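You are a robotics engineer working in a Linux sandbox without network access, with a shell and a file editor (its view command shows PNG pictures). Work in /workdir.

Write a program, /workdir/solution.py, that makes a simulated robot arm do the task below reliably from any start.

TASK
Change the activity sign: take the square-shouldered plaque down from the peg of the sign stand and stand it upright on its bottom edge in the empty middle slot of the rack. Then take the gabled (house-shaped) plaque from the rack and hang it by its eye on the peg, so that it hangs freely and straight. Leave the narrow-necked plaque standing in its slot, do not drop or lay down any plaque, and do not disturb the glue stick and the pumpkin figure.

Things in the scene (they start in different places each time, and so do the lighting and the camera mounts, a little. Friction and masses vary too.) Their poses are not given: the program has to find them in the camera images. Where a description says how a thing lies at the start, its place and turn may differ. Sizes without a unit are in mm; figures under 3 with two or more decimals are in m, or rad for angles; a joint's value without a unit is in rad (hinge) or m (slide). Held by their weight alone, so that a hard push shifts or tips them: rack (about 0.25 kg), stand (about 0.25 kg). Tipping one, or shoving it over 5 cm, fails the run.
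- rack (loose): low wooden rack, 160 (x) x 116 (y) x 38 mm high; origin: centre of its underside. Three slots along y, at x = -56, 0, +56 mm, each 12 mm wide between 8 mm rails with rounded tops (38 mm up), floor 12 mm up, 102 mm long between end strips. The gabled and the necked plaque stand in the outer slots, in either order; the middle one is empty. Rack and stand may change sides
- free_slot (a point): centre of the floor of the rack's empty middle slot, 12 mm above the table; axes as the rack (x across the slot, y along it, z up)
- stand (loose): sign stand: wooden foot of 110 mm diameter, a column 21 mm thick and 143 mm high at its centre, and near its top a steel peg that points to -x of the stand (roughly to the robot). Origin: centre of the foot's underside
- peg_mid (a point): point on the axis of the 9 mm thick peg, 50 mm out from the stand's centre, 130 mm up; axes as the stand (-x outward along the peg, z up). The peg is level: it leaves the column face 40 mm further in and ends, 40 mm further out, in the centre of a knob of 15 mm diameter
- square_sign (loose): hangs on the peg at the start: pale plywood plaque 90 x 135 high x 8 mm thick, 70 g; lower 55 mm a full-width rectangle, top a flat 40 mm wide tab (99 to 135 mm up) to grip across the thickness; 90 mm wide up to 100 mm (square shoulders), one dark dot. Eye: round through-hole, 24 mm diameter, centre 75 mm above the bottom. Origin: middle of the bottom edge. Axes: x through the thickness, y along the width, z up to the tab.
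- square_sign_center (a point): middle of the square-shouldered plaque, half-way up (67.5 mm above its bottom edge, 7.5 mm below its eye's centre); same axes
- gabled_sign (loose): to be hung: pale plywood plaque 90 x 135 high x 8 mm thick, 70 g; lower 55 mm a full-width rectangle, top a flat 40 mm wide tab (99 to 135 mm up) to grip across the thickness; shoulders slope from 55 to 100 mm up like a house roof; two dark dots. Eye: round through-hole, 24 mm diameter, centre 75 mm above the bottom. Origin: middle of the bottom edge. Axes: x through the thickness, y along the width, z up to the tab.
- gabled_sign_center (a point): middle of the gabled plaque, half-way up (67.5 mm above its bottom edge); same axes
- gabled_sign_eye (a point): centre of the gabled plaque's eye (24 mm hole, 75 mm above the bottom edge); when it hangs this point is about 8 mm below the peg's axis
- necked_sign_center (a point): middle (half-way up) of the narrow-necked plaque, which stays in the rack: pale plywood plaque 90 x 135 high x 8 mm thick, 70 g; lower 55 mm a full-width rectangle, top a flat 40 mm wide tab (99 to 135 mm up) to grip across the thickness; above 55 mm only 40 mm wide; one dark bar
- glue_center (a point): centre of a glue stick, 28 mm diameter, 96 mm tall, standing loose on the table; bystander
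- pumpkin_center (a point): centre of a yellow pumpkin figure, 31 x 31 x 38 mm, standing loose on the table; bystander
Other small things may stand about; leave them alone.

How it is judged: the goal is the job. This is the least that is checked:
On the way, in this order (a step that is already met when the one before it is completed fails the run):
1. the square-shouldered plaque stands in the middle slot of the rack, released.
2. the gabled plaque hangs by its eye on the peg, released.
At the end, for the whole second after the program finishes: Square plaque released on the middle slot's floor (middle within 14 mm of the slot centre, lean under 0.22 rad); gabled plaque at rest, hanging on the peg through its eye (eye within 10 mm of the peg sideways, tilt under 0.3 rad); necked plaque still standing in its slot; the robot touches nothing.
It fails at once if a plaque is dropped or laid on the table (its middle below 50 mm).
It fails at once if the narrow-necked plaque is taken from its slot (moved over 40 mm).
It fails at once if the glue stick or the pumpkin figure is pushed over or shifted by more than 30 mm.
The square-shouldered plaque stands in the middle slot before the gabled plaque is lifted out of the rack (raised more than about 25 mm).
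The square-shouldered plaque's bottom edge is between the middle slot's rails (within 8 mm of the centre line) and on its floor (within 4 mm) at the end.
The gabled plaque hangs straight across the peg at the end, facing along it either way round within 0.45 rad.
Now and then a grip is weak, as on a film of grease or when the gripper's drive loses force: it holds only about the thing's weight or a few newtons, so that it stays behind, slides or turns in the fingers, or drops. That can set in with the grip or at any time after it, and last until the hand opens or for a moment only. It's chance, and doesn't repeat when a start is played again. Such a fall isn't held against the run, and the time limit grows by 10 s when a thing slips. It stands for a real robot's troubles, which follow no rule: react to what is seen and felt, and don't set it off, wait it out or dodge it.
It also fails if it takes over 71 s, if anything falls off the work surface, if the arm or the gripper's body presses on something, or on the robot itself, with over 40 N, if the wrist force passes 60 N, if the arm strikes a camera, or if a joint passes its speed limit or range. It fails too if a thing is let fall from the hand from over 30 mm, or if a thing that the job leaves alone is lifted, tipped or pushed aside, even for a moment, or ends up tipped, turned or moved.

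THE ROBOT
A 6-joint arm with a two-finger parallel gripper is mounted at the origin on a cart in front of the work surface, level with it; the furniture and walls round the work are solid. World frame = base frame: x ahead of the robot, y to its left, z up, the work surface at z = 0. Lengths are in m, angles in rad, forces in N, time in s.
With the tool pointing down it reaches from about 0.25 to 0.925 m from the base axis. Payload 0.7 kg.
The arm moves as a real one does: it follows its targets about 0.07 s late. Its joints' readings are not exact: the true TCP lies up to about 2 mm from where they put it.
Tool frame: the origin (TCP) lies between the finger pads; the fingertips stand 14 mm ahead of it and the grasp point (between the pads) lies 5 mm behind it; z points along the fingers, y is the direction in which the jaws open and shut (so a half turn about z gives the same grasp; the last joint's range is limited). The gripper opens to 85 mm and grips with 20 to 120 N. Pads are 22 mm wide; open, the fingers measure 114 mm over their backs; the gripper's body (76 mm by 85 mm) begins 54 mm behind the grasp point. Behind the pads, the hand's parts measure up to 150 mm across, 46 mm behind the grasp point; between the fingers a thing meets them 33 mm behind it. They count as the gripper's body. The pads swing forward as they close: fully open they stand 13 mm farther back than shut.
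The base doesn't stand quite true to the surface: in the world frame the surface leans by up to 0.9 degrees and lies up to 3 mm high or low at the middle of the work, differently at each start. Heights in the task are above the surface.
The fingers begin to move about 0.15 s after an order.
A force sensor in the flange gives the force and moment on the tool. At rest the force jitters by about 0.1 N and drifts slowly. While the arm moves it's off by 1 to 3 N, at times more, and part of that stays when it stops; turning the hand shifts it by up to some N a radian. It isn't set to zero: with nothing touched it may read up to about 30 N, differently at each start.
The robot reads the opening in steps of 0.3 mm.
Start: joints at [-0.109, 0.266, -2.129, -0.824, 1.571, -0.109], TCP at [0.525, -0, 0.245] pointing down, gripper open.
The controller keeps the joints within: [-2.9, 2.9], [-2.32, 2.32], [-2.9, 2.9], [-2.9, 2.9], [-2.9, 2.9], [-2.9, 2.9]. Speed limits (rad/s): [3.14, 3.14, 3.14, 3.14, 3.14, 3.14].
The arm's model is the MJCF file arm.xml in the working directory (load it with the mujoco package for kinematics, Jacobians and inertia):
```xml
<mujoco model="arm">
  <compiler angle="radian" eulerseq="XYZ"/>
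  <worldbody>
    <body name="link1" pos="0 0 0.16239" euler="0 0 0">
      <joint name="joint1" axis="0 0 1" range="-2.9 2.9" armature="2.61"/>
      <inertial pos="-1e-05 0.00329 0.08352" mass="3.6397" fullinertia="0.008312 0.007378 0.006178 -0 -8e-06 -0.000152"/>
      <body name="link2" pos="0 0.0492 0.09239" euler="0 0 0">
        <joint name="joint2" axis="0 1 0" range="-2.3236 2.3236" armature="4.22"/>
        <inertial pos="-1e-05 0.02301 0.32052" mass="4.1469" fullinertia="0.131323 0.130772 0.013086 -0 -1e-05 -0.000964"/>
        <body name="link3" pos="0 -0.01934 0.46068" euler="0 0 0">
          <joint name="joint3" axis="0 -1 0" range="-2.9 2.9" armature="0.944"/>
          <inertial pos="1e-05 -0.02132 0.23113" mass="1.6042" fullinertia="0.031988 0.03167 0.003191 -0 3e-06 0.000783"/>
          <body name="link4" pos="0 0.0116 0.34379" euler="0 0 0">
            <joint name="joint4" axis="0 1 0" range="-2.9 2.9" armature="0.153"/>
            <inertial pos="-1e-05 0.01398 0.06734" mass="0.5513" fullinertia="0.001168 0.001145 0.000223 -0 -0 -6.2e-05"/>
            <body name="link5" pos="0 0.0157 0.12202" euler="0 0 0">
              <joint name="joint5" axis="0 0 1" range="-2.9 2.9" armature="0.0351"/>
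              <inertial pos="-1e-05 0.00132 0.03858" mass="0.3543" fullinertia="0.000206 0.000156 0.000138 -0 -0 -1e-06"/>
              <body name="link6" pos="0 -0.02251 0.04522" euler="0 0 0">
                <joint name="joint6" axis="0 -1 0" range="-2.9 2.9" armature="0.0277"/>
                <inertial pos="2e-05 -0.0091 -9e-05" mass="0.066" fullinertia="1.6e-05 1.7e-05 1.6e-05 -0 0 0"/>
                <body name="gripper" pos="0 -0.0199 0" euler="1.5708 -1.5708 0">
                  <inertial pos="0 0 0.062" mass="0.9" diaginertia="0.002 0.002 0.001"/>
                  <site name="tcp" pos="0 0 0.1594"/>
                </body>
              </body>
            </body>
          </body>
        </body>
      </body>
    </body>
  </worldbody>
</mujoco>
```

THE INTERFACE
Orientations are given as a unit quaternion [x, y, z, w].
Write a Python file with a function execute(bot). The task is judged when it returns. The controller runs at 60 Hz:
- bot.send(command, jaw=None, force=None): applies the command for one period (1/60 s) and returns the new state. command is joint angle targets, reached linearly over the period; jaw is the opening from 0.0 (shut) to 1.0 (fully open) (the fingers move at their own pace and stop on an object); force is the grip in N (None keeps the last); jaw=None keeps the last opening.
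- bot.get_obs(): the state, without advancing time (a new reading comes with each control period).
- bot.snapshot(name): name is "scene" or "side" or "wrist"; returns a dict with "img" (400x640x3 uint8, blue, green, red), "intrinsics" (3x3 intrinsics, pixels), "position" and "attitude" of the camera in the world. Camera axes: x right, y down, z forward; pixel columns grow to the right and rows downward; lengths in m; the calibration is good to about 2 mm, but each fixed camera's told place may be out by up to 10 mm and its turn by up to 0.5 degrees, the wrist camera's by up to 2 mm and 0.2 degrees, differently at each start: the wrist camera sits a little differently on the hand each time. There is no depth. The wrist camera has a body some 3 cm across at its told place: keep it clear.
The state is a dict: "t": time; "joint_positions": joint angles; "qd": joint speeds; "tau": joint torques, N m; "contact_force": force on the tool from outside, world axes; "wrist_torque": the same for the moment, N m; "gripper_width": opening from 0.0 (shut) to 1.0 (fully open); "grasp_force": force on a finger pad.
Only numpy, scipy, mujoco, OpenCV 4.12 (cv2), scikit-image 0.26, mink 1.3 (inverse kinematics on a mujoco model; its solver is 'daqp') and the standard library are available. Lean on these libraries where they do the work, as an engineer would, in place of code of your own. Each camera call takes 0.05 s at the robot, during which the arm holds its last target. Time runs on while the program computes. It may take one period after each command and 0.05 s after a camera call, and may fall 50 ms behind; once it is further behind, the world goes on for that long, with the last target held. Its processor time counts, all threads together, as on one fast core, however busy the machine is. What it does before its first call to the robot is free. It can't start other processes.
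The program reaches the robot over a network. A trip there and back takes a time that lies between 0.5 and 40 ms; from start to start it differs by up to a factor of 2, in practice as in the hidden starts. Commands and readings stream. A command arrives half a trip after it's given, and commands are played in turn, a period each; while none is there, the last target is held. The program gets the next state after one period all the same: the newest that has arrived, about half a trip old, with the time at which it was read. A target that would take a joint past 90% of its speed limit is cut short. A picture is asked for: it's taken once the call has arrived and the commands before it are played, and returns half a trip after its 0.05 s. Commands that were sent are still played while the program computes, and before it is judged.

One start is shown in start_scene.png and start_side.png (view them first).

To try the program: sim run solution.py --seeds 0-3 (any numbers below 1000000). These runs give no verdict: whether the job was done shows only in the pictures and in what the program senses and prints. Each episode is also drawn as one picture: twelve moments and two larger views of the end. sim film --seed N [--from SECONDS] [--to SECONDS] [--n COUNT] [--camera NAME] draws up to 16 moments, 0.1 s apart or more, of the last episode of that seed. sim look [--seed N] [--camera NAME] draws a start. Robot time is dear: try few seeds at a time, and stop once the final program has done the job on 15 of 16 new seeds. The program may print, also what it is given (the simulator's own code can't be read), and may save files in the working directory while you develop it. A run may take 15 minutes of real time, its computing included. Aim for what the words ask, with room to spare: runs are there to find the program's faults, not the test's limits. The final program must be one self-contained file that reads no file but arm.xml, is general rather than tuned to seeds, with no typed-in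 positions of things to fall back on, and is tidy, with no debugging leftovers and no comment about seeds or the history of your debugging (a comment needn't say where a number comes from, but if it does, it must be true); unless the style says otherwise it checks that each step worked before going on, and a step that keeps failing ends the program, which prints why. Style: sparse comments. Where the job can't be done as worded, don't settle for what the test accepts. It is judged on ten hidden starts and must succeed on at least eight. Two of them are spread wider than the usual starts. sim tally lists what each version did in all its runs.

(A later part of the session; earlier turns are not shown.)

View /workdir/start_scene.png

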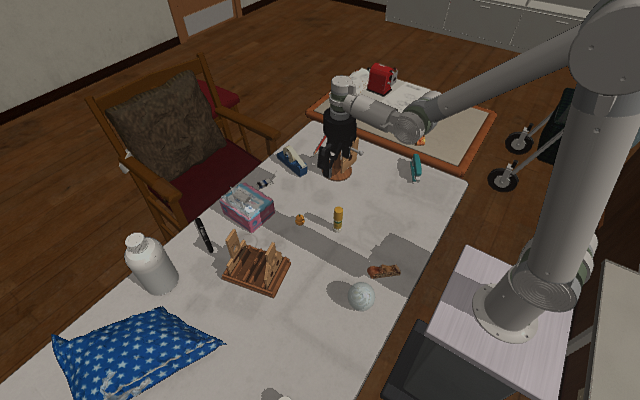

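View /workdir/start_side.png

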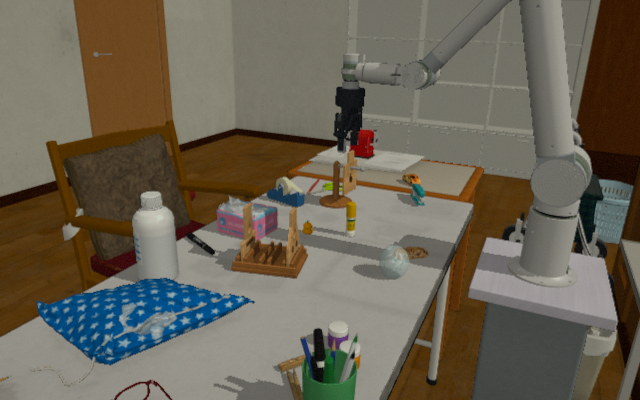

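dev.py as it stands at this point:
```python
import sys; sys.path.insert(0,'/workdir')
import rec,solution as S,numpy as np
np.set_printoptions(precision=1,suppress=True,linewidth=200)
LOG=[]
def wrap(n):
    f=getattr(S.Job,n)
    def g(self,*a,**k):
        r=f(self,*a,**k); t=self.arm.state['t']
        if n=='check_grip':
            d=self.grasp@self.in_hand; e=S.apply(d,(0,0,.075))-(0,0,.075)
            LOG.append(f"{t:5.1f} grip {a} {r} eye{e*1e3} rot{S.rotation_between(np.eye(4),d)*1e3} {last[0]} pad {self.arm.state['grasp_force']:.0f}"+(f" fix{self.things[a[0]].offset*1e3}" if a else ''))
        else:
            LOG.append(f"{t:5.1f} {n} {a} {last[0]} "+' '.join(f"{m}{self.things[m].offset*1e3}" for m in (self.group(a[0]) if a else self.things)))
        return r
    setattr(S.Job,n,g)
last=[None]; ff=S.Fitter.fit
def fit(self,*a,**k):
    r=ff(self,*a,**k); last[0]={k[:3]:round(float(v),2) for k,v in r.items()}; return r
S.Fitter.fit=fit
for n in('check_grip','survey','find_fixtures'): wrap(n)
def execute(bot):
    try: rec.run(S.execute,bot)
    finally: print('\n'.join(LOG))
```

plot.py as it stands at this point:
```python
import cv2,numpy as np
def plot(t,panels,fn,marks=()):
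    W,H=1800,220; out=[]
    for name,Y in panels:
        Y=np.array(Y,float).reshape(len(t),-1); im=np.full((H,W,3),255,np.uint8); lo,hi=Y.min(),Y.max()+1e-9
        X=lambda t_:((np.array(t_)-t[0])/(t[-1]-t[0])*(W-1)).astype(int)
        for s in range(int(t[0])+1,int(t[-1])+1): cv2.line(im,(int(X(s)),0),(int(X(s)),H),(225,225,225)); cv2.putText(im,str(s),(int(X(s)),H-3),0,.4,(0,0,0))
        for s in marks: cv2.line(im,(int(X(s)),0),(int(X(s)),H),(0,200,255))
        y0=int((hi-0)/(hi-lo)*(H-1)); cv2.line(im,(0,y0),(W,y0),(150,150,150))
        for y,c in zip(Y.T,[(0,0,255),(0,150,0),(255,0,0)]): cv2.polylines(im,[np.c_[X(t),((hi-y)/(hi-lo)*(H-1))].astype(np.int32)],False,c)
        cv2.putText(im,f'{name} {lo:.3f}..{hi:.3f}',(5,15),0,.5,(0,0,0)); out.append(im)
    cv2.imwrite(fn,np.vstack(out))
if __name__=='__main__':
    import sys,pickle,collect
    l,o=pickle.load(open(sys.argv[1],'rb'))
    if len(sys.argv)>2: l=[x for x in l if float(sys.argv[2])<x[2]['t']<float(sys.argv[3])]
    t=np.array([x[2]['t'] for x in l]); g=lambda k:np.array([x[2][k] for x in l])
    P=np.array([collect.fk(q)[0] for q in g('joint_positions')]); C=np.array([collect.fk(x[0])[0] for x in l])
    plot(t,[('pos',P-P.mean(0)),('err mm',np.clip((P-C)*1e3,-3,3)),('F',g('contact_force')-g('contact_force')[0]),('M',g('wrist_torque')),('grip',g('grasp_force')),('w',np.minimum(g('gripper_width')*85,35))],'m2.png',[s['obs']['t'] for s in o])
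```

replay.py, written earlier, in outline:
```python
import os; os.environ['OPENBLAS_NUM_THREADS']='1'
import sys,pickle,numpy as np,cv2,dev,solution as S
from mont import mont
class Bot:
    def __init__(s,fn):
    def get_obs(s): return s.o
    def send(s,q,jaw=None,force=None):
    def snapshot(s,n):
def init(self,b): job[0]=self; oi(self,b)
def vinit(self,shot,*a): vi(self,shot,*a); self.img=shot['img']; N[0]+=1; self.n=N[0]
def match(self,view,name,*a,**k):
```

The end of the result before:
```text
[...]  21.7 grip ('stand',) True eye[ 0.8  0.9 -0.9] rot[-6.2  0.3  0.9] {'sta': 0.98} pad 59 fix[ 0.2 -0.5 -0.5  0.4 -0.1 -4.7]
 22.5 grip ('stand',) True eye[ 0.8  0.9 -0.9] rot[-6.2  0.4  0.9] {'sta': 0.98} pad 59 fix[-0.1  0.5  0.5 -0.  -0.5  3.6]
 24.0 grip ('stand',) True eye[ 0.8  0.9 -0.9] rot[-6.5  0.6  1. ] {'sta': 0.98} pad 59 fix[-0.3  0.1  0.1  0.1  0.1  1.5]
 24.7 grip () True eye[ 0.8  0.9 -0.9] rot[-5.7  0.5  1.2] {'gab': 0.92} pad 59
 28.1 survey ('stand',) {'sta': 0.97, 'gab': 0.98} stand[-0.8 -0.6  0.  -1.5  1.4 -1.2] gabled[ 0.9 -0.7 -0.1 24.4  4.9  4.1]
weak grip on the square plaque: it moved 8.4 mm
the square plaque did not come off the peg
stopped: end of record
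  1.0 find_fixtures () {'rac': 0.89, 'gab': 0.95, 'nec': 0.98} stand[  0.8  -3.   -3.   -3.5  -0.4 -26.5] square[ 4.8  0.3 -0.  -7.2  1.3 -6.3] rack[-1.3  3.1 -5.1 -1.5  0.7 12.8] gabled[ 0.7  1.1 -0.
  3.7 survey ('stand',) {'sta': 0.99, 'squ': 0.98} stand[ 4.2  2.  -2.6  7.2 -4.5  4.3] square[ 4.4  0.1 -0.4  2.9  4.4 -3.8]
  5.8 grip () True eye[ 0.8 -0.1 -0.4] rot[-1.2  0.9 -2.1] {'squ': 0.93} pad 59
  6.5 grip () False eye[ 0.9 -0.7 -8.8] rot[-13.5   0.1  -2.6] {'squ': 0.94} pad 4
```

```bash
cd /workdir; sim run dev.py --seeds 2-9 > log1.txt; grep -vE "grip \(.*True|find_fix|survey \('rack" log1.txt | cut -c1-220
```

```text
seed 2: ran (29.85 s, 0.38 s of it while the program computed)
  peaks (forces smoothed over 0.04 s; joint_speed as a share of its limit): {'wrist_N': 5.07, 'joint_speed': 0.7}
  printed:
    data/r_1799218051377.pkl
    done
      3.7 survey ('stand',) {'sta': 0.99, 'squ': 0.97} stand[ 4.2  2.  -2.6  7.1 -4.6  4.6] square[ 4.4  0.1 -0.4  3.3  4.7 -4.3]
     28.4 survey ('stand',) {'sta': 0.98, 'gab': 0.98} stand[-0.3  0.5 -0.4  0.8  1.3  3.7] gabled[  1.3   0.6  -0.2 -21.5   5.1  -0.2]
seed 3: ran (28.18 s, 0.36 s of it while the program computed)
  peaks (forces smoothed over 0.04 s; joint_speed as a share of its limit): {'wrist_N': 5.02, 'joint_speed': 0.69}
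  printed:
    data/r_1799218051336.pkl
    done
      3.0 survey ('stand',) {'sta': 0.97, 'squ': 0.99} stand[  2.4  -0.9  -0.8  -2.4 -15.4 -16.9] square[-9.3  0.1 -0.3  0.3  3.  -2.2]
     26.8 survey ('stand',) {'sta': 0.98, 'gab': 0.99} stand[-0.1  0.2 -0.4  0.7  1.2  2.9] gabled[ 1.3  0.4 -0.2 -6.5  5.7  0.6]
seed 4: ran (39.23 s, 0.38 s of it while the program computed)
  peaks (forces smoothed over 0.04 s; joint_speed as a share of its limit): {'wrist_N': 4.24, 'joint_speed': 0.7}
  printed:
    data/r_1799218051347.pkl
    weak grip on the square plaque: it moved 8.9 mm
    the square plaque did not come off the peg
    weak grip on the square plaque: it moved 0.3 mm
    the square plaque did not come off the peg
    done
      3.4 survey ('stand',) {'sta': 0.95, 'squ': 0.97} stand[ 1.4  1.6  0.6 -6.1  1.7 12.8] square[ 1.7  0.1 -0.3 -0.3  5.7 -0.4]
      6.2 grip () False eye[ 0.5 -0.2 -9.2] rot[10.   1.2 -1.2] {'squ': 0.98} pad 3
      8.5 survey ('stand',) {'sta': 0.97, 'squ': 0.97} stand[ 0.1  0.1 -0.  -0.4  0.1  3.1] square[-0.1  0.  -0.4  3.1  4.5  0.2]
     11.3 grip () False eye[ 0.5 -0.5 -0.5] rot[ 3.9  1.2 -1.2] {'squ': 0.97} pad 14
     13.6 survey ('stand',) {'sta': 0.96, 'squ': 0.96} stand[ 0.1  0.2 -0.1  0.6 -0.2  1. ] square[-0.3 -0.1 -0.4  9.5  5.   3.3]
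     37.8 survey ('stand',) {'sta': 0.95, 'gab': 0.96} stand[-0.7  0.4 -0.3  1.5  1.5 -1.1] gabled[  0.9   0.5  -0.2 -17.4   3.8   3.4]
seed 5: ran (29.22 s, 0.37 s of it while the program computed)
  peaks (forces smoothed over 0.04 s; joint_speed as a share of its limit): {'wrist_N': 5.68, 'joint_speed': 0.69}
  printed:
    data/r_1799218051335.pkl
    done
      3.0 survey ('stand',) {'sta': 1.0, 'squ': 0.98} stand[  2.1  -0.    2.4   4.2  -5.  -32.2] square[13.1  0.1 -0.2  1.9  4.8 -1.3]
     27.8 survey ('stand',) {'sta': 0.98, 'gab': 0.97} stand[-0.1  0.6 -0.3  0.8  1.3  0.4] gabled[ 1.9  0.3 -0.2 -8.2  3.6  7.5]
seed 6: ran (28.63 s, 0.34 s of it while the program computed)
  peaks (forces smoothed over 0.04 s; joint_speed as a share of its limit): {'wrist_N': 5.36, 'joint_speed': 0.7}
  printed:
    data/r_1799218081456.pkl
    done
      3.6 survey ('stand',) {'sta': 0.98, 'squ': 0.98} stand[ 3.3  3.5  1.9 -1.1  4.   5.3] square[-9.   0.2 -0.2 -0.8  4.3 -2.2]
     27.2 survey ('stand',) {'sta': 0.98, 'gab': 0.98} stand[-0.7  0.4 -0.5  1.2  0.8  0.4] gabled[  1.4   0.7  -0.2 -24.9   4.4   6.5]
seed 7: ran (33.86 s, 0.46 s of it while the program computed)
  peaks (forces smoothed over 0.04 s; joint_speed as a share of its limit): {'wrist_N': 8.72, 'joint_speed': 0.7}
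  printed:
    data/r_1799218084241.pkl
    the gabled plaque stayed behind
    done
      3.5 survey ('stand',) {'sta': 0.96, 'squ': 0.98} stand[  2.9   0.4   2.8   3.9  -9.5 -10.6] square[-0.4 -0.1 -0.2 -0.   3.9  0. ]
     32.5 survey ('stand',) {'sta': 0.97, 'gab': 0.97} stand[-0.8 -0.5  0.1 -1.1  0.8 -1.7] gabled[ 0.9 -0.7 -0.1 22.9  5.1  3.3]
seed 8: ran (28.37 s, 0.28 s of it while the program computed)
  peaks (forces smoothed over 0.04 s; joint_speed as a share of its limit): {'wrist_N': 5.71, 'joint_speed': 0.69}
  printed:
    data/r_1799218088246.pkl
    done
      3.2 survey ('stand',) {'sta': 0.96, 'squ': 0.99} stand[ 3.4  5.9  0.7  0.3  2.3 13.8] square[-0.1 -0.1 -0.1 -1.8  5.6 -2.4]
     27.0 survey ('stand',) {'sta': 0.98, 'gab': 0.98} stand[-1.1 -0.5  0.  -1.9  0.5  0.4] gabled[ 0.7 -0.7 -0.  25.1  4.8  1.9]
seed 9: ran (28.61 s, 0.31 s of it while the program computed)
  peaks (forces smoothed over 0.04 s; joint_speed as a share of its limit): {'wrist_N': 5.75, 'joint_speed': 0.7}
  printed:
    data/r_1799218099805.pkl
    done
      3.6 survey ('stand',) {'sta': 0.93, 'squ': 0.97} stand[-2.   2.   0.  -7.2  1.  -0.6] square[-1.  -0.  -0.3 -2.4  5.5  1.9]
     27.3 survey ('stand',) {'sta': 0.92, 'gab': 0.95} stand[-1.1 -0.9  0.5 -2.4  0.6  4. ] gabled[ 0.2 -0.4 -0.2 13.5  5.   2.3]
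seed 2 drawn, picture: /workdir/pics/film_12_2.png
seed 3 drawn, picture: /workdir/pics/film_12_3.png
seed 4 drawn, picture: /workdir/pics/film_12_4.png
seed 5 drawn, picture: /workdir/pics/film_12_5.png
seed 6 drawn, picture: /workdir/pics/film_12_6.png
seed 7 drawn, picture: /workdir/pics/film_12_7.png
seed 8 drawn, picture: /workdir/pics/film_12_8.png
seed 9 drawn, picture: /workdir/pics/film_12_9.png
8 run
```

```bash
cd /workdir; awk '/^seed 7: /,/^seed 8: /' log1.txt | cut -c1-230; python plot.py data/r_1799218051347.pkl 4 14; cp m2.png m3.png; python plot.py data/r_1799218084241.pkl 10 30; sim tally
```

View /workdir/m2.png

View /workdir/m3.png

```text
seed 7: ran (33.86 s, 0.46 s of it while the program computed)
  peaks (forces smoothed over 0.04 s; joint_speed as a share of its limit): {'wrist_N': 8.72, 'joint_speed': 0.7}
  printed:
    data/r_1799218084241.pkl
    the gabled plaque stayed behind
    done
      1.0 find_fixtures () {'rac': 0.78, 'gab': 0.63, 'nec': 0.6} stand[ -3.9   0.2  -2.6   4.9  -1.3 199.8] square[-0.8 -0.1 -0.   7.8  2.2 -4.5] rack[  1.4  -0.4  -2.3  -1.3   0.5 -34.1] gabled[ 0.2 -0.3 -0.  -0.   1.6  2. ] nec
      3.5 survey ('stand',) {'sta': 0.96, 'squ': 0.98} stand[  2.9   0.4   2.8   3.9  -9.5 -10.6] square[-0.4 -0.1 -0.2 -0.   3.9  0. ]
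      5.9 grip () True eye[-0.1  0.3 -0.3] rot[0.1 0.6 1.9] {'squ': 0.92} pad 51
      6.9 grip () True eye[-0.   0.6 -0.7] rot[-2.8  0.5  2.1] {'squ': 0.92} pad 50
      7.7 grip () True eye[ 0.   0.8 -1.1] rot[-3.7  0.3  2.3] {'squ': 0.92} pad 50
      8.8 grip ('stand',) True eye[ 0.   0.9 -1.3] rot[-5.3  0.3  2.2] {'sta': 0.99} pad 50 fix[ 1.2  0.1 -0.  -0.  -1.2  3.5]
      9.6 grip () True eye[ 0.   1.  -1.3] rot[-5.6  0.1  2.1] {'squ': 0.95} pad 50
     10.7 grip ('rack',) True eye[ 0.   0.8 -1.2] rot[-7.9  0.4  2. ] {'rac': 0.99, 'gab': 0.88, 'nec': 0.92} pad 50 fix[ 2.1  2.2 -0.5  0.4 -0.  -3.6]
     11.5 grip ('rack',) True eye[-0.   0.6 -0.8] rot[-6.9  1.2  2.1] {'rac': 0.95, 'gab': 0.96, 'nec': 0.97} pad 50 fix[ 0.3  0.9 -0.4  0.6 -0.2  1.4]
     13.3 grip () True eye[ 0.   0.7 -1. ] rot[-6.5  1.1  2.3] {'squ': 0.85} pad 50
     16.3 survey ('rack',) {'rac': 0.96, 'gab': 0.98, 'nec': 0.98, 'squ': 0.99} rack[-0.2 -0.6  0.7  8.4 -3.1 -0.9] gabled[ 0.2 -0.6  0.1  0.7 -4.7 -0.8] necked[-0.1  2.7  0.1  0.6  2.7 -0.6] square[ 0.7  0.3 -0.1  0.3  0.8  2.2]
     16.3 survey ('rack',) {'rac': 0.96, 'gab': 0.98, 'nec': 0.98, 'squ': 0.99} rack[-0.2 -0.6  0.7  8.4 -3.1 -0.9] gabled[ 0.2 -0.6  0.1  0.7 -4.7 -0.8] necked[-0.1  2.7  0.1  0.6  2.7 -0.6] square[ 0.7  0.3 -0.1  0.3  0.8  2.2]
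     18.7 grip () True eye[-0.   0.2 -0.5] rot[1.  0.3 1.6] {'gab': 0.92} pad 51
     21.7 survey ('rack',) {'rac': 0.92, 'nec': 0.95, 'squ': 0.98, 'gab': 0.99} rack[-3.1  0.4  0.5  2.2 -2.6  3.2] necked[  0.1   2.6   0.1   0.1 -22.5  -1.6] square[ 0.   0.3  0.1  0.2 32.3 -4.9] gabled[ 0.  -0.1  0.1 -0.2  2.7 
     24.1 grip () True eye[-0.1  0.4 -0.4] rot[0.8 0.3 1.6] {'gab': 0.91} pad 50
     24.6 grip () True eye[-0.   0.5 -0.5] rot[-4.   0.3  1.8] {'gab': 0.88} pad 50
     25.6 grip () True eye[ 0.   0.7 -0.7] rot[-2.2  0.1  1.7] {'gab': 0.91} pad 50
     26.6 grip ('stand',) True eye[ 0.   1.1 -1.3] rot[-3.  -0.2  1.8] {'sta': 0.98} pad 50 fix[-0.3 -0.5 -0.5  0.1 -0.2 -4.1]
     27.4 grip ('stand',) True eye[ 0.1  1.1 -1.4] rot[-4.  -0.2  1.8] {'sta': 0.98} pad 50 fix[ 0.5  0.5  0.3  0.  -0.6  1.2]
     28.4 grip ('stand',) True eye[ 0.1  1.1 -1.5] rot[-4.   0.   1.9] {'sta': 0.98} pad 50 fix[-0.4  0.1  0.3  0.1  0.3  1.5]
     29.2 grip () True eye[ 0.1  1.1 -1.5] rot[-4.3  0.1  2. ] {'gab': 0.92} pad 50
     32.5 survey ('stand',) {'sta': 0.97, 'gab': 0.97} stand[-0.8 -0.5  0.1 -1.1  0.8 -1.7] gabled[ 0.9 -0.7 -0.1 22.9  5.1  3.3]
seed 8: ran (28.37 s, 0.28 s of it while the program computed)
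version 1, collect.py: 1 runs, on seeds 0; peak wrist force 2 N, highest fall 0 mm, largest shift of a thing to be left alone 0 mm
version 2, dev0.py: 1 runs, on seeds 0; peak wrist force 16 N, highest fall 1 mm, largest shift of a thing to be left alone 1 mm
version 3, dev.py: 10 runs, on seeds 1-9; peak wrist force 9 N, highest fall 3 mm, largest shift of a thing to be left alone 4 mm
The program as it stands hasn't run.
```

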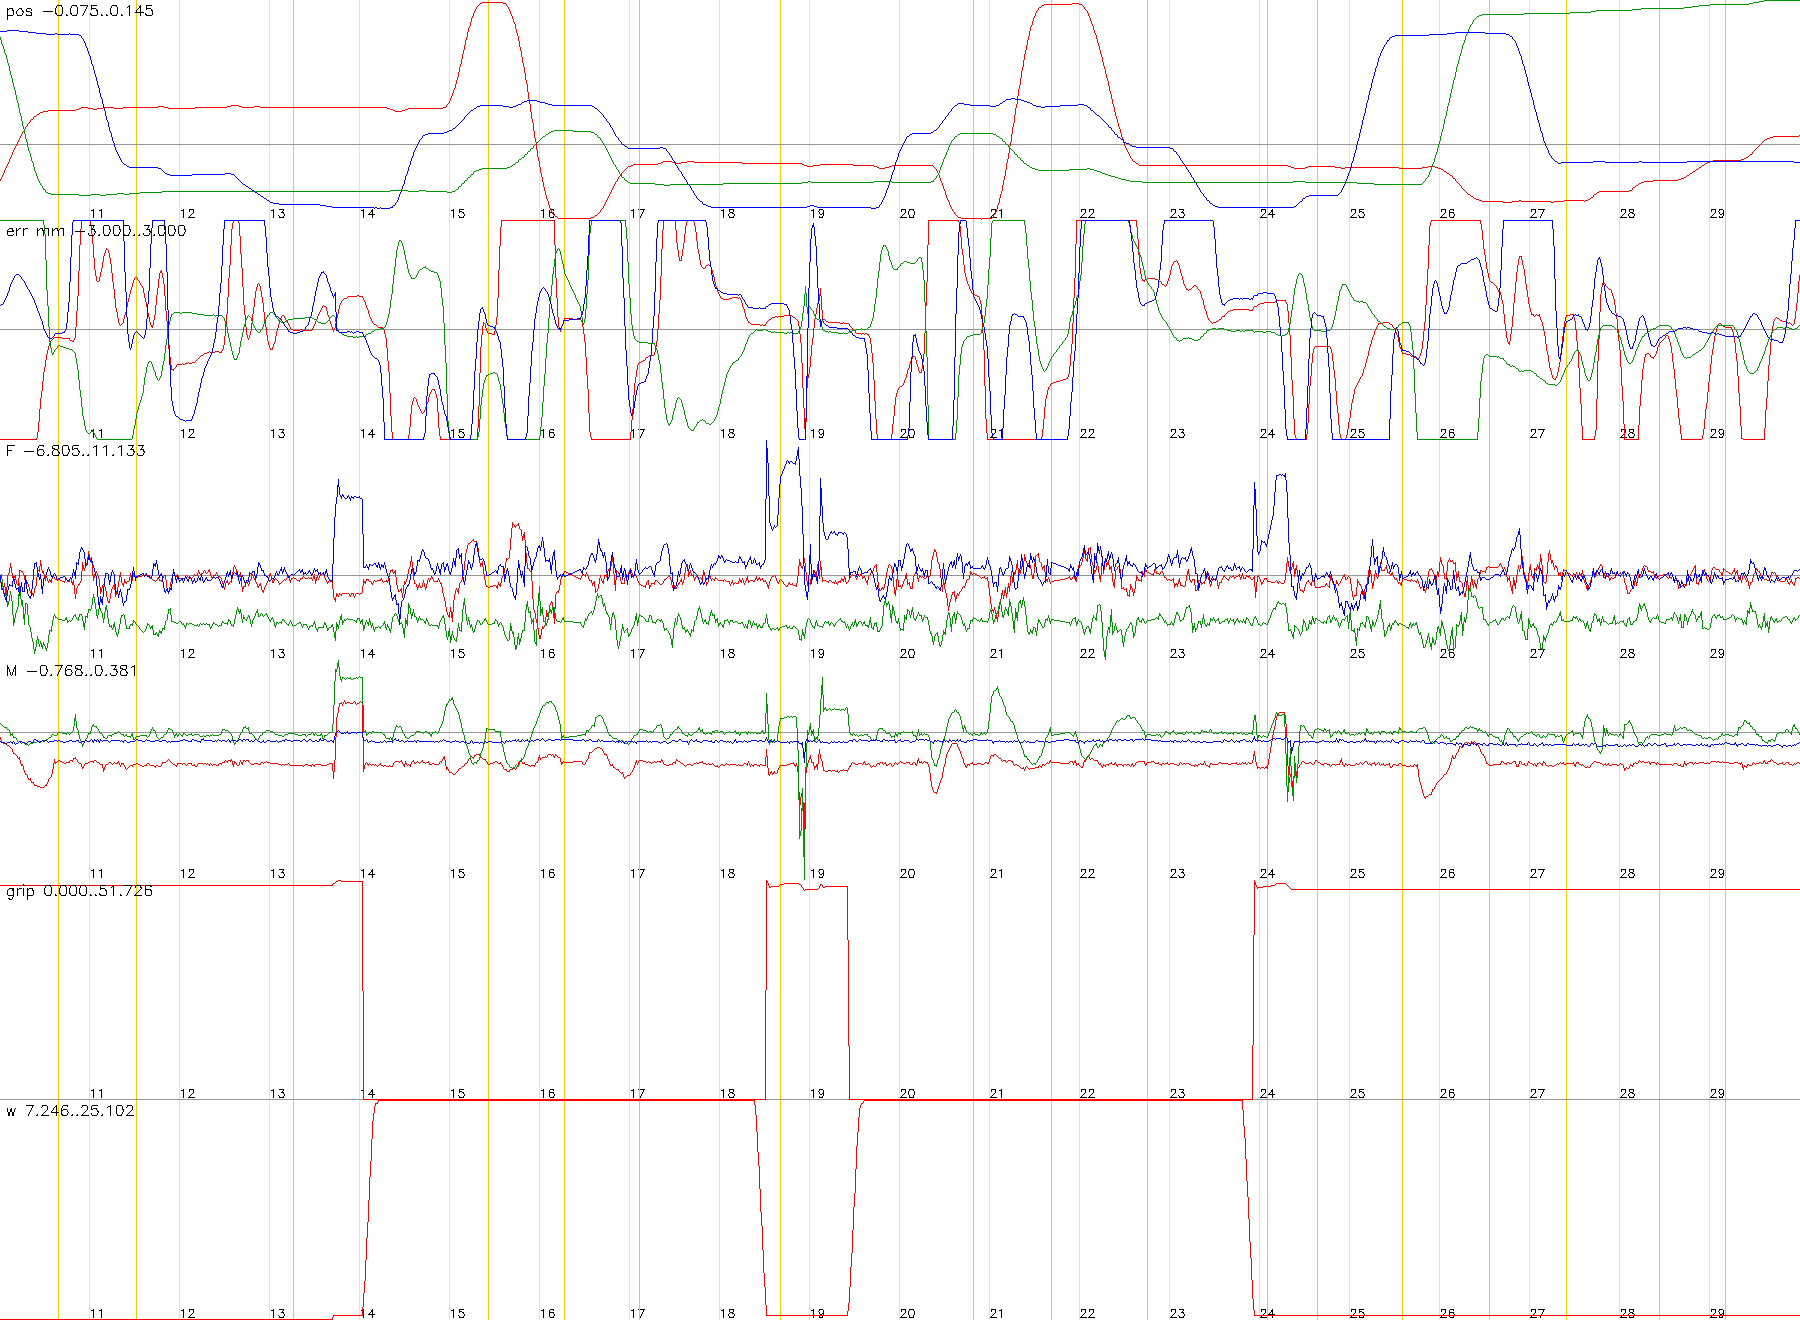

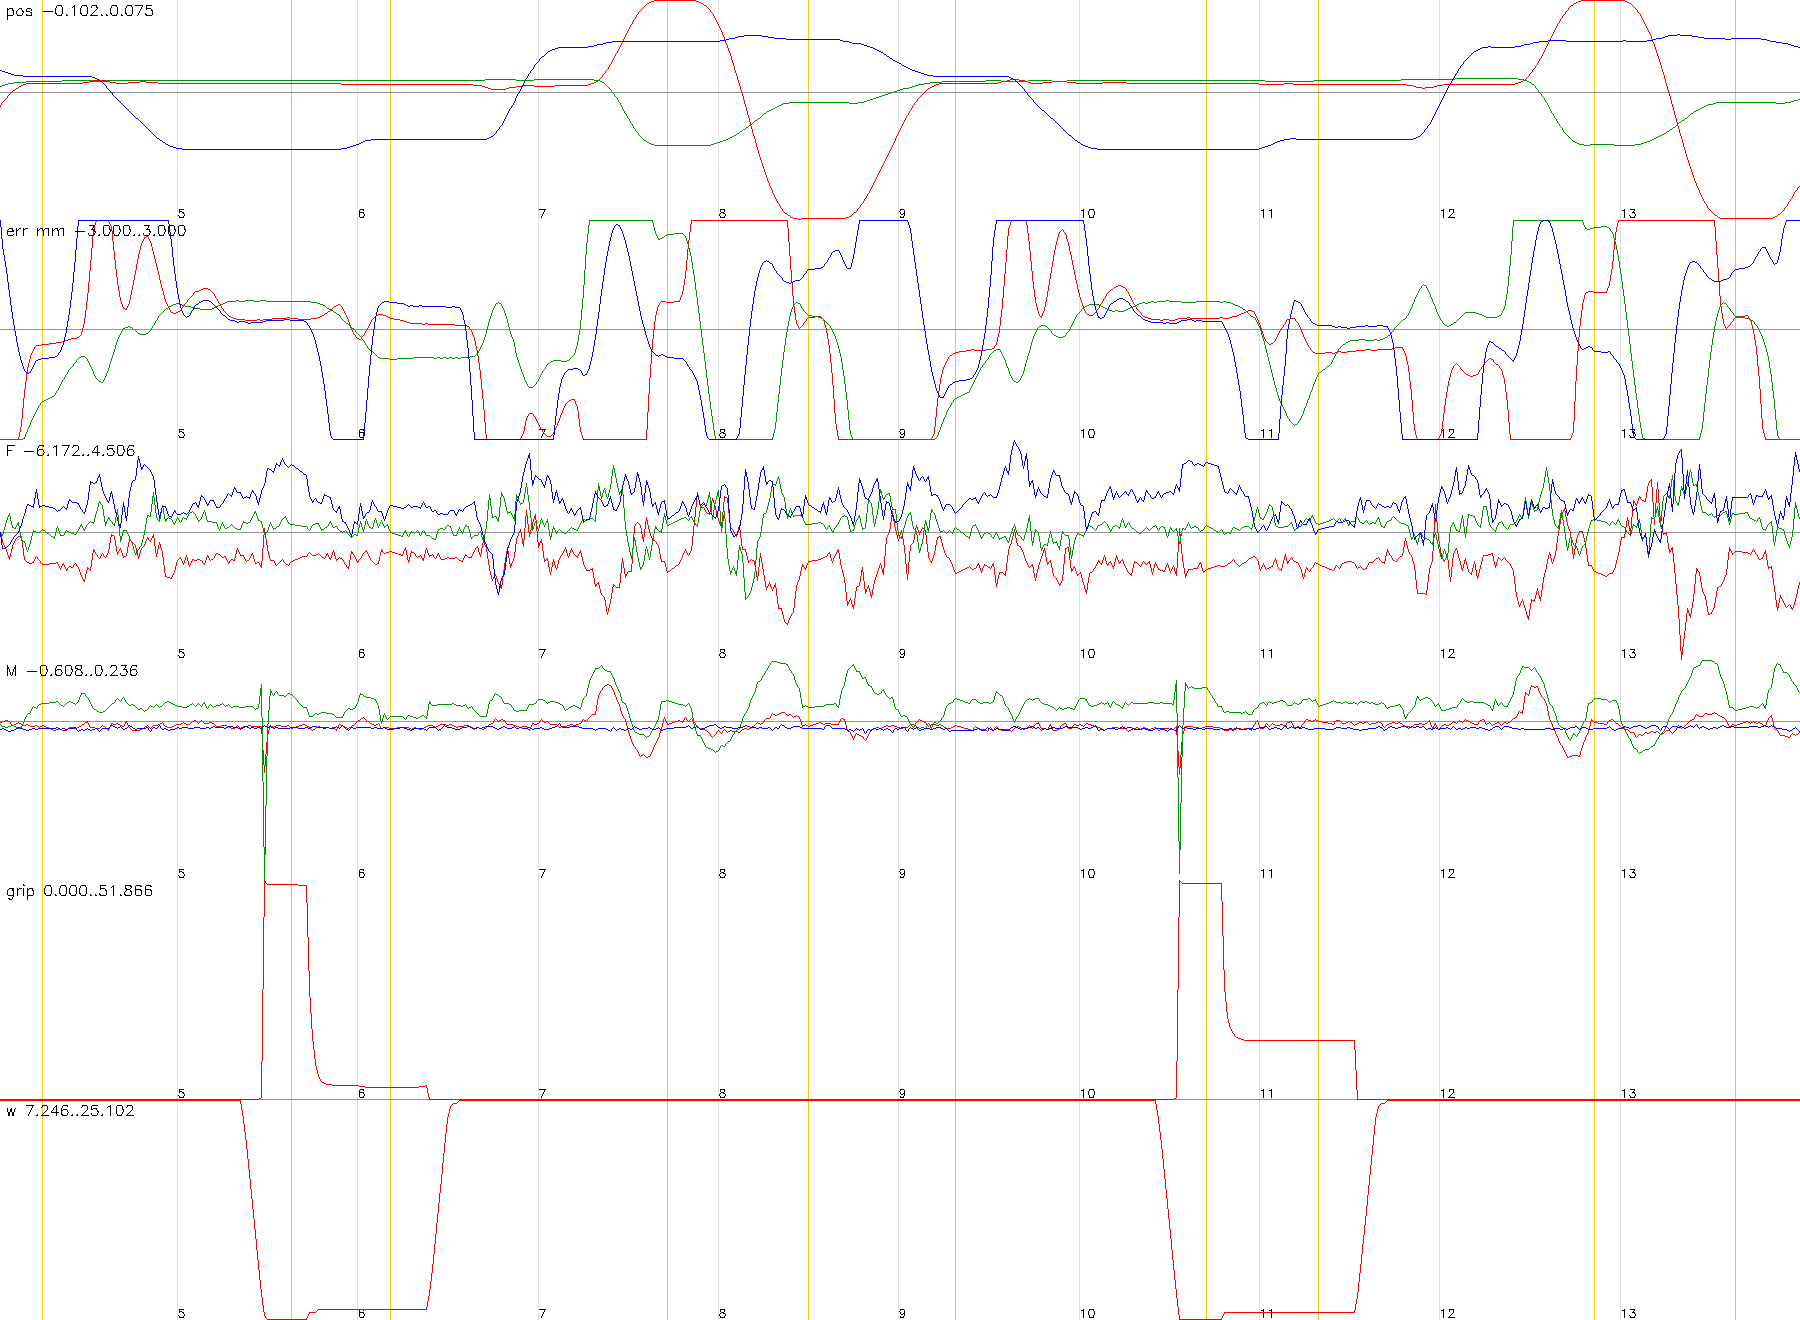

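```bash
cd /workdir; cat > t5.py <<'E'
import pickle,glob,sys,numpy as np,mujoco,collect
from plot import plot
np.set_printoptions(precision=3,suppress=True,linewidth=200)
m,d=collect.m,collect.d
for fn in sorted(glob.glob('data/r_*'))[3:9]:
    l,o=pickle.load(open(fn,'rb'))
    t=np.array([x[2]['t'] for x in l]); g=lambda k:np.array([x[2][k] for x in l]); Q,V,T=g('joint_positions'),g('qd'),g('tau'); C=np.array([x[0] for x in l])
    A=np.gradient(V,t,axis=0); R=[];Gv=[]
    for q,v,a in zip(Q,V,A):
        d.qpos[:]=q; d.qvel[:]=v; d.qacc[:]=a; mujoco.mj_inverse(m,d); R.append(d.qfrc_inverse.copy()); Gv.append(d.qfrc_bias.copy())
    Fr=T-np.array(R); U=T-np.array(Gv)
    print(fn)
    for j in range(6):
        k=(abs(V[:,j])>.02)&(abs(V[:,j])<.5); X=np.c_[np.sign(V[k,j]),V[k,j],np.ones(k.sum())]; c=np.linalg.lstsq(X,Fr[k,j],rcond=None)[0]
        # stuck phases: regress dU on dcmd and error
        best=[]
        for lag in np.arange(0,.1,.004):
            Cd=np.interp(t-lag,t,C[:,j]); e=Cd-Q[:,j]; dt=np.diff(t)
            k2=(abs(V[1:,j])<.004)&(abs(V[:-1,j])<.004)&(dt<.02)
            X2=np.c_[np.diff(e),(e[1:]+e[:-1])/2*dt,np.diff(np.gradient(Cd,t))][k2]; y=np.diff(T[:,j]-np.array(Gv)[:,j])[k2]
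            c2=np.linalg.lstsq(X2,y,rcond=None)[0]; best.append((np.std(y-X2@c2)/np.std(y),lag,c2))
        b=min(best,key=lambda b:b[0])
        print(j+1,'fric',c,np.std(Fr[k,j]-X@c).round(2),'pid',round(b[0],2),b[1].round(3),b[2],'F/kp mrad',(c[0]/b[2][0]*1e3).round(2))
k=(t>13)&(t<25)
plot(t[k],[(f'j{j+1}',np.c_[Fr[k,j],np.clip(V[k,j]*50,-2,2)]) for j in range(4)],'m2.png')
E
python t5.py
```

View /workdir/m2.png

```text
data/r_1799218051335.pkl
1 fric [ 6.689  3.26  -0.193] 0.82 pid 0.26 0.028 [1642.03  3886.854   35.545] F/kp mrad 4.07
2 fric [ 9.167  7.457 -0.104] 1.17 pid 0.16 0.028 [2501.145 8206.445   31.097] F/kp mrad 3.66
3 fric [4.241 2.492 0.127] 0.56 pid 0.08 0.008 [ 956.569 4191.953  -11.73 ] F/kp mrad 4.43
4 fric [ 1.055  0.188 -0.066] 0.14 pid 0.11 0.024 [ 293.73  1701.679   -0.739] F/kp mrad 3.59
5 fric [ 0.491 -0.074 -0.006] 0.01 pid 0.41 0.0 [202.639 885.822  -3.526] F/kp mrad 2.42
6 fric [ 0.521  0.134 -0.001] 0.02 pid 0.25 0.028 [222.291 979.26   -0.434] F/kp mrad 2.34
data/r_1799218051336.pkl
1 fric [6.643 3.33  0.027] 0.94 pid 0.2 0.024 [1958.42  3347.294   16.723] F/kp mrad 3.39
2 fric [ 8.977  7.881 -0.268] 1.37 pid 0.16 0.012 [2490.386 8287.651  -15.229] F/kp mrad 3.6
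3 fric [4.306 2.2   0.031] 0.37 pid 0.09 0.012 [ 981.786 3994.089   -8.31 ] F/kp mrad 4.39
4 fric [ 1.054  0.211 -0.047] 0.14 pid 0.11 0.024 [ 298.269 1615.649   -0.922] F/kp mrad 3.54
5 fric [0.461 0.698 0.005] 0.07 pid 0.41 0.0 [ 197.779 1127.024   -6.03 ] F/kp mrad 2.33
6 fric [ 0.517  0.149 -0.003] 0.04 pid 0.21 0.008 [ 157.141 1459.357   -2.65 ] F/kp mrad 3.29
data/r_1799218051347.pkl
1 fric [6.652 3.483 0.01 ] 0.63 pid 0.17 0.028 [1646.535 4902.308   41.385] F/kp mrad 4.04
2 fric [9.284 7.646 0.024] 1.19 pid 0.14 0.008 [2362.258 8815.498  -19.703] F/kp mrad 3.93
3 fric [4.221 2.663 0.158] 0.7 pid 0.1 0.024 [1042.611 4136.224    2.155] F/kp mrad 4.05
4 fric [ 1.054  0.22  -0.062] 0.11 pid 0.09 0.024 [ 281.977 1831.73    -0.447] F/kp mrad 3.74
5 fric [0.482 0.16  0.01 ] 0.02 pid 0.38 0.0 [199.169 985.229  -3.801] F/kp mrad 2.42
6 fric [0.524 0.127 0.   ] 0.01 pid 0.21 0.008 [ 189.049 1283.15    -3.678] F/kp mrad 2.77
data/r_1799218051377.pkl
1 fric [ 6.704  3.234 -0.209] 0.65 pid 0.19 0.04 [1546.36 4873.33   76.89] F/kp mrad 4.34
2 fric [ 9.338  7.679 -0.191] 1.04 pid 0.17 0.012 [2366.061 7989.772   -8.154] F/kp mrad 3.95
3 fric [4.261 2.542 0.145] 0.58 pid 0.09 0.02 [1085.897 4115.808   -3.948] F/kp mrad 3.92
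4 fric [ 1.057  0.224 -0.061] 0.14 pid 0.09 0.024 [ 282.649 1810.823   -0.502] F/kp mrad 3.74
5 fric [0.322 2.776 0.048] 0.13 pid 0.4 0.0 [ 201.267 1222.081   -4.849] F/kp mrad 1.6
6 fric [ 0.523  0.13  -0.001] 0.01 pid 0.19 0.004 [ 168.533 1417.96    -3.561] F/kp mrad 3.1
data/r_1799218081456.pkl
1 fric [ 6.724  3.118 -0.021] 0.6 pid 0.2 0.04 [1532.838 3943.423   77.455] F/kp mrad 4.39
2 fric [9.245 7.674 0.079] 1.08 pid 0.16 0.012 [2371.714 8451.929  -10.586] F/kp mrad 3.9
3 fric [4.297 2.401 0.21 ] 0.56 pid 0.11 0.012 [ 994.22  4040.147   -9.408] F/kp mrad 4.32
4 fric [ 1.054  0.192 -0.073] 0.12 pid 0.09 0.024 [ 283.37  1920.5     -0.579] F/kp mrad 3.72
5 fric [ 0.503 -0.67   0.003] 0.01 pid 0.41 0.0 [211.772 988.957  -5.419] F/kp mrad 2.37
6 fric [ 0.521  0.137 -0.   ] 0.01 pid 0.16 0.008 [ 195.795 1381.819   -4.075] F/kp mrad 2.66
data/r_1799218084241.pkl
1 fric [ 6.666  3.387 -0.176] 0.66 pid 0.24 0.04 [1531.426 3693.614   70.286] F/kp mrad 4.35
2 fric [ 9.065  7.6   -0.133] 1.4 pid 0.16 0.008 [2456.648 8866.218  -24.54 ] F/kp mrad 3.69
3 fric [4.205 2.639 0.044] 0.58 pid 0.09 0.008 [ 949.607 4128.608  -11.629] F/kp mrad 4.43
4 fric [ 1.062  0.23  -0.032] 0.18 pid 0.15 0.02 [ 288.839 1014.184   -1.462] F/kp mrad 3.68
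5 fric [ 0.656 -6.235 -0.009] 0.04 pid 0.42 0.028 [225.53  874.465   0.109] F/kp mrad 2.91
6 fric [0.522 0.136 0.   ] 0.01 pid 0.25 0.008 [ 180.042 1181.211   -3.171] F/kp mrad 2.9
```

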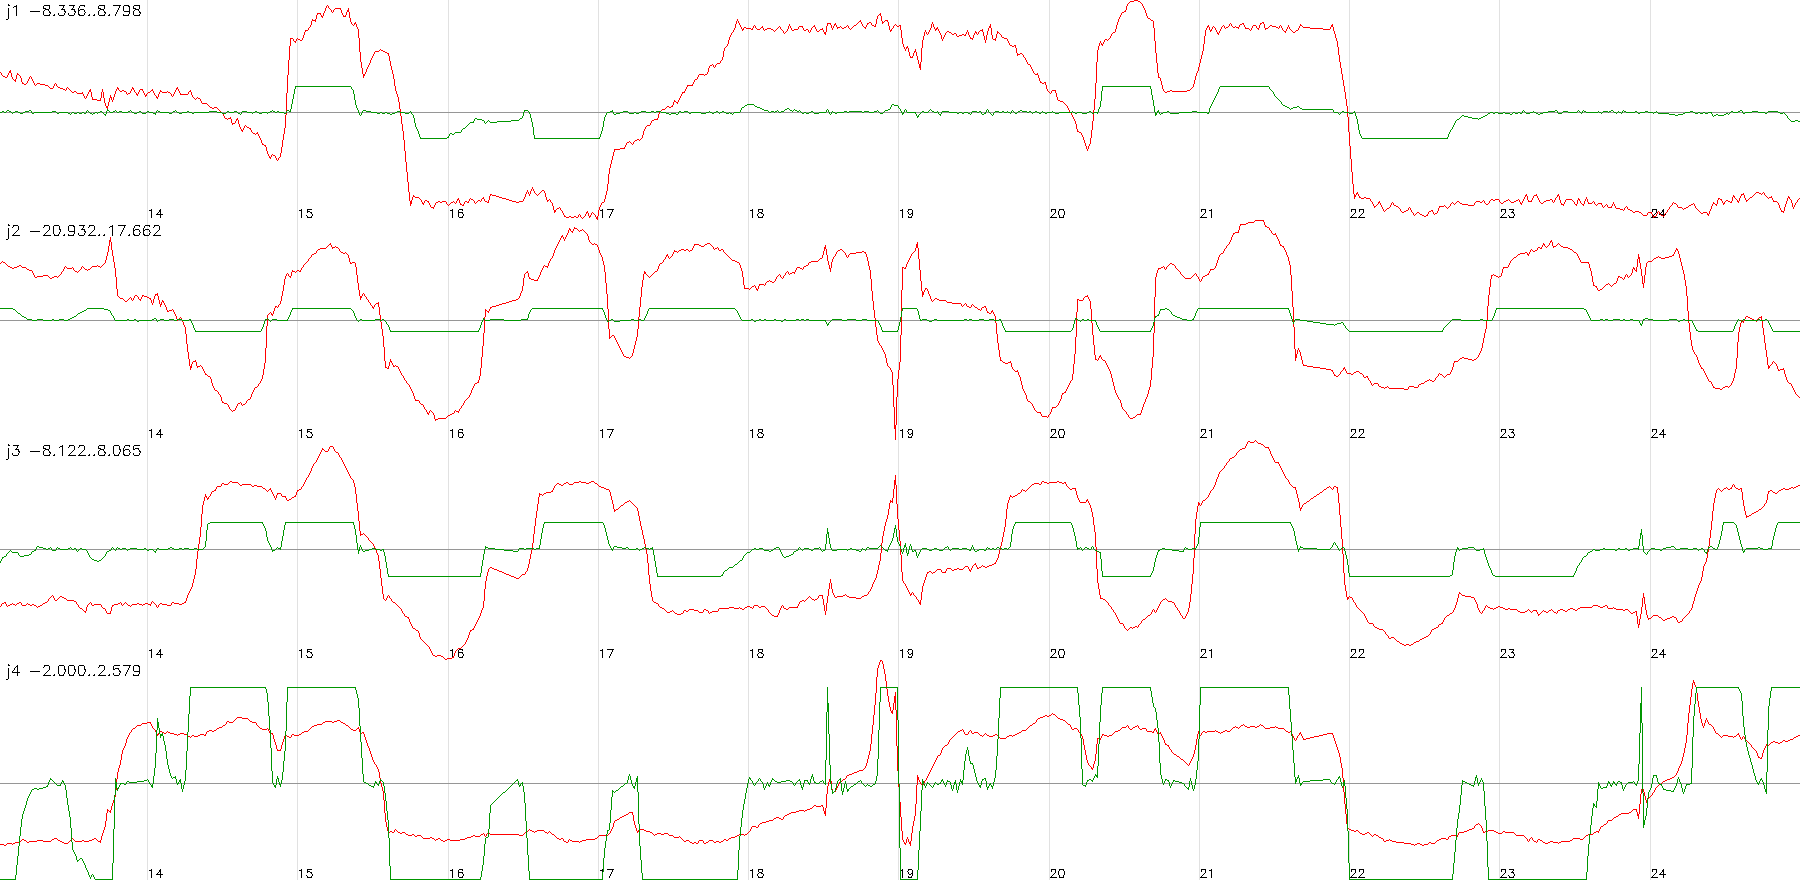

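```bash
cd /workdir; cat > t6.py <<'E'
from replay import *
import glob,collections
acc=collections.defaultdict(list); ims=[]
cg=S.Job.check_grip; ref={}
def check(self,fixture=None,first=False):
    pre=self.in_hand.copy(); r=cg(self,fixture,first)
    if first: ref[0]=pre
    v=DR[N[0]][0]; f=v.things[self.held]
    if fixture=='stand' or first:
        d=np.linalg.inv(ref[0])@self.in_hand; T=ref[0]@S.pose((d[0,3],0,0),(0,*S.rotation_between(np.eye(4),d)[1:]))
        v.things[self.held]=S.Frame(v.hand,T,[1]*3,[1]*3); self.fitter.arrange(v)
        loc,n,px,sh=self.fitter.match(v,self.held,4,2)
        for a,b,c in zip(px,n,sh):
            key=('near' if b[1]<0 else 'far') if abs(b[1])>.9 else ('L' if b[0]<0 else 'R')+str(int(a[1]//50))
            acc[self.held,first,key].append(c)
        if len(ims)<6 and not first:
            c=px[np.argmin(px[:,1])].astype(int); im=cv2.resize(v.img[c[1]-10:c[1]+50,c[0]-25:c[0]+25],None,fx=12,fy=12,interpolation=cv2.INTER_NEAREST)
            for p in px: cv2.circle(im,tuple(((p-c+(25,10)+.5)*12).astype(int)),3,(0,255,0),-1)
            ims.append(im)
    return r
S.Job.check_grip=check
for fn in ['data/r_1799218051377.pkl','data/r_1799218051336.pkl','data/r_1799218051335.pkl','data/r_1799218081456.pkl','data/r_1799218088246.pkl']:
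    S.execute(Bot(fn))
for k in sorted(acc): print(k,len(acc[k]),np.nanmedian(acc[k]).round(2),np.nanstd(acc[k]).round(2))
mont(ims,'m1.png',3)
E
python t6.py 2>/dev/null
```

View /workdir/m1.png

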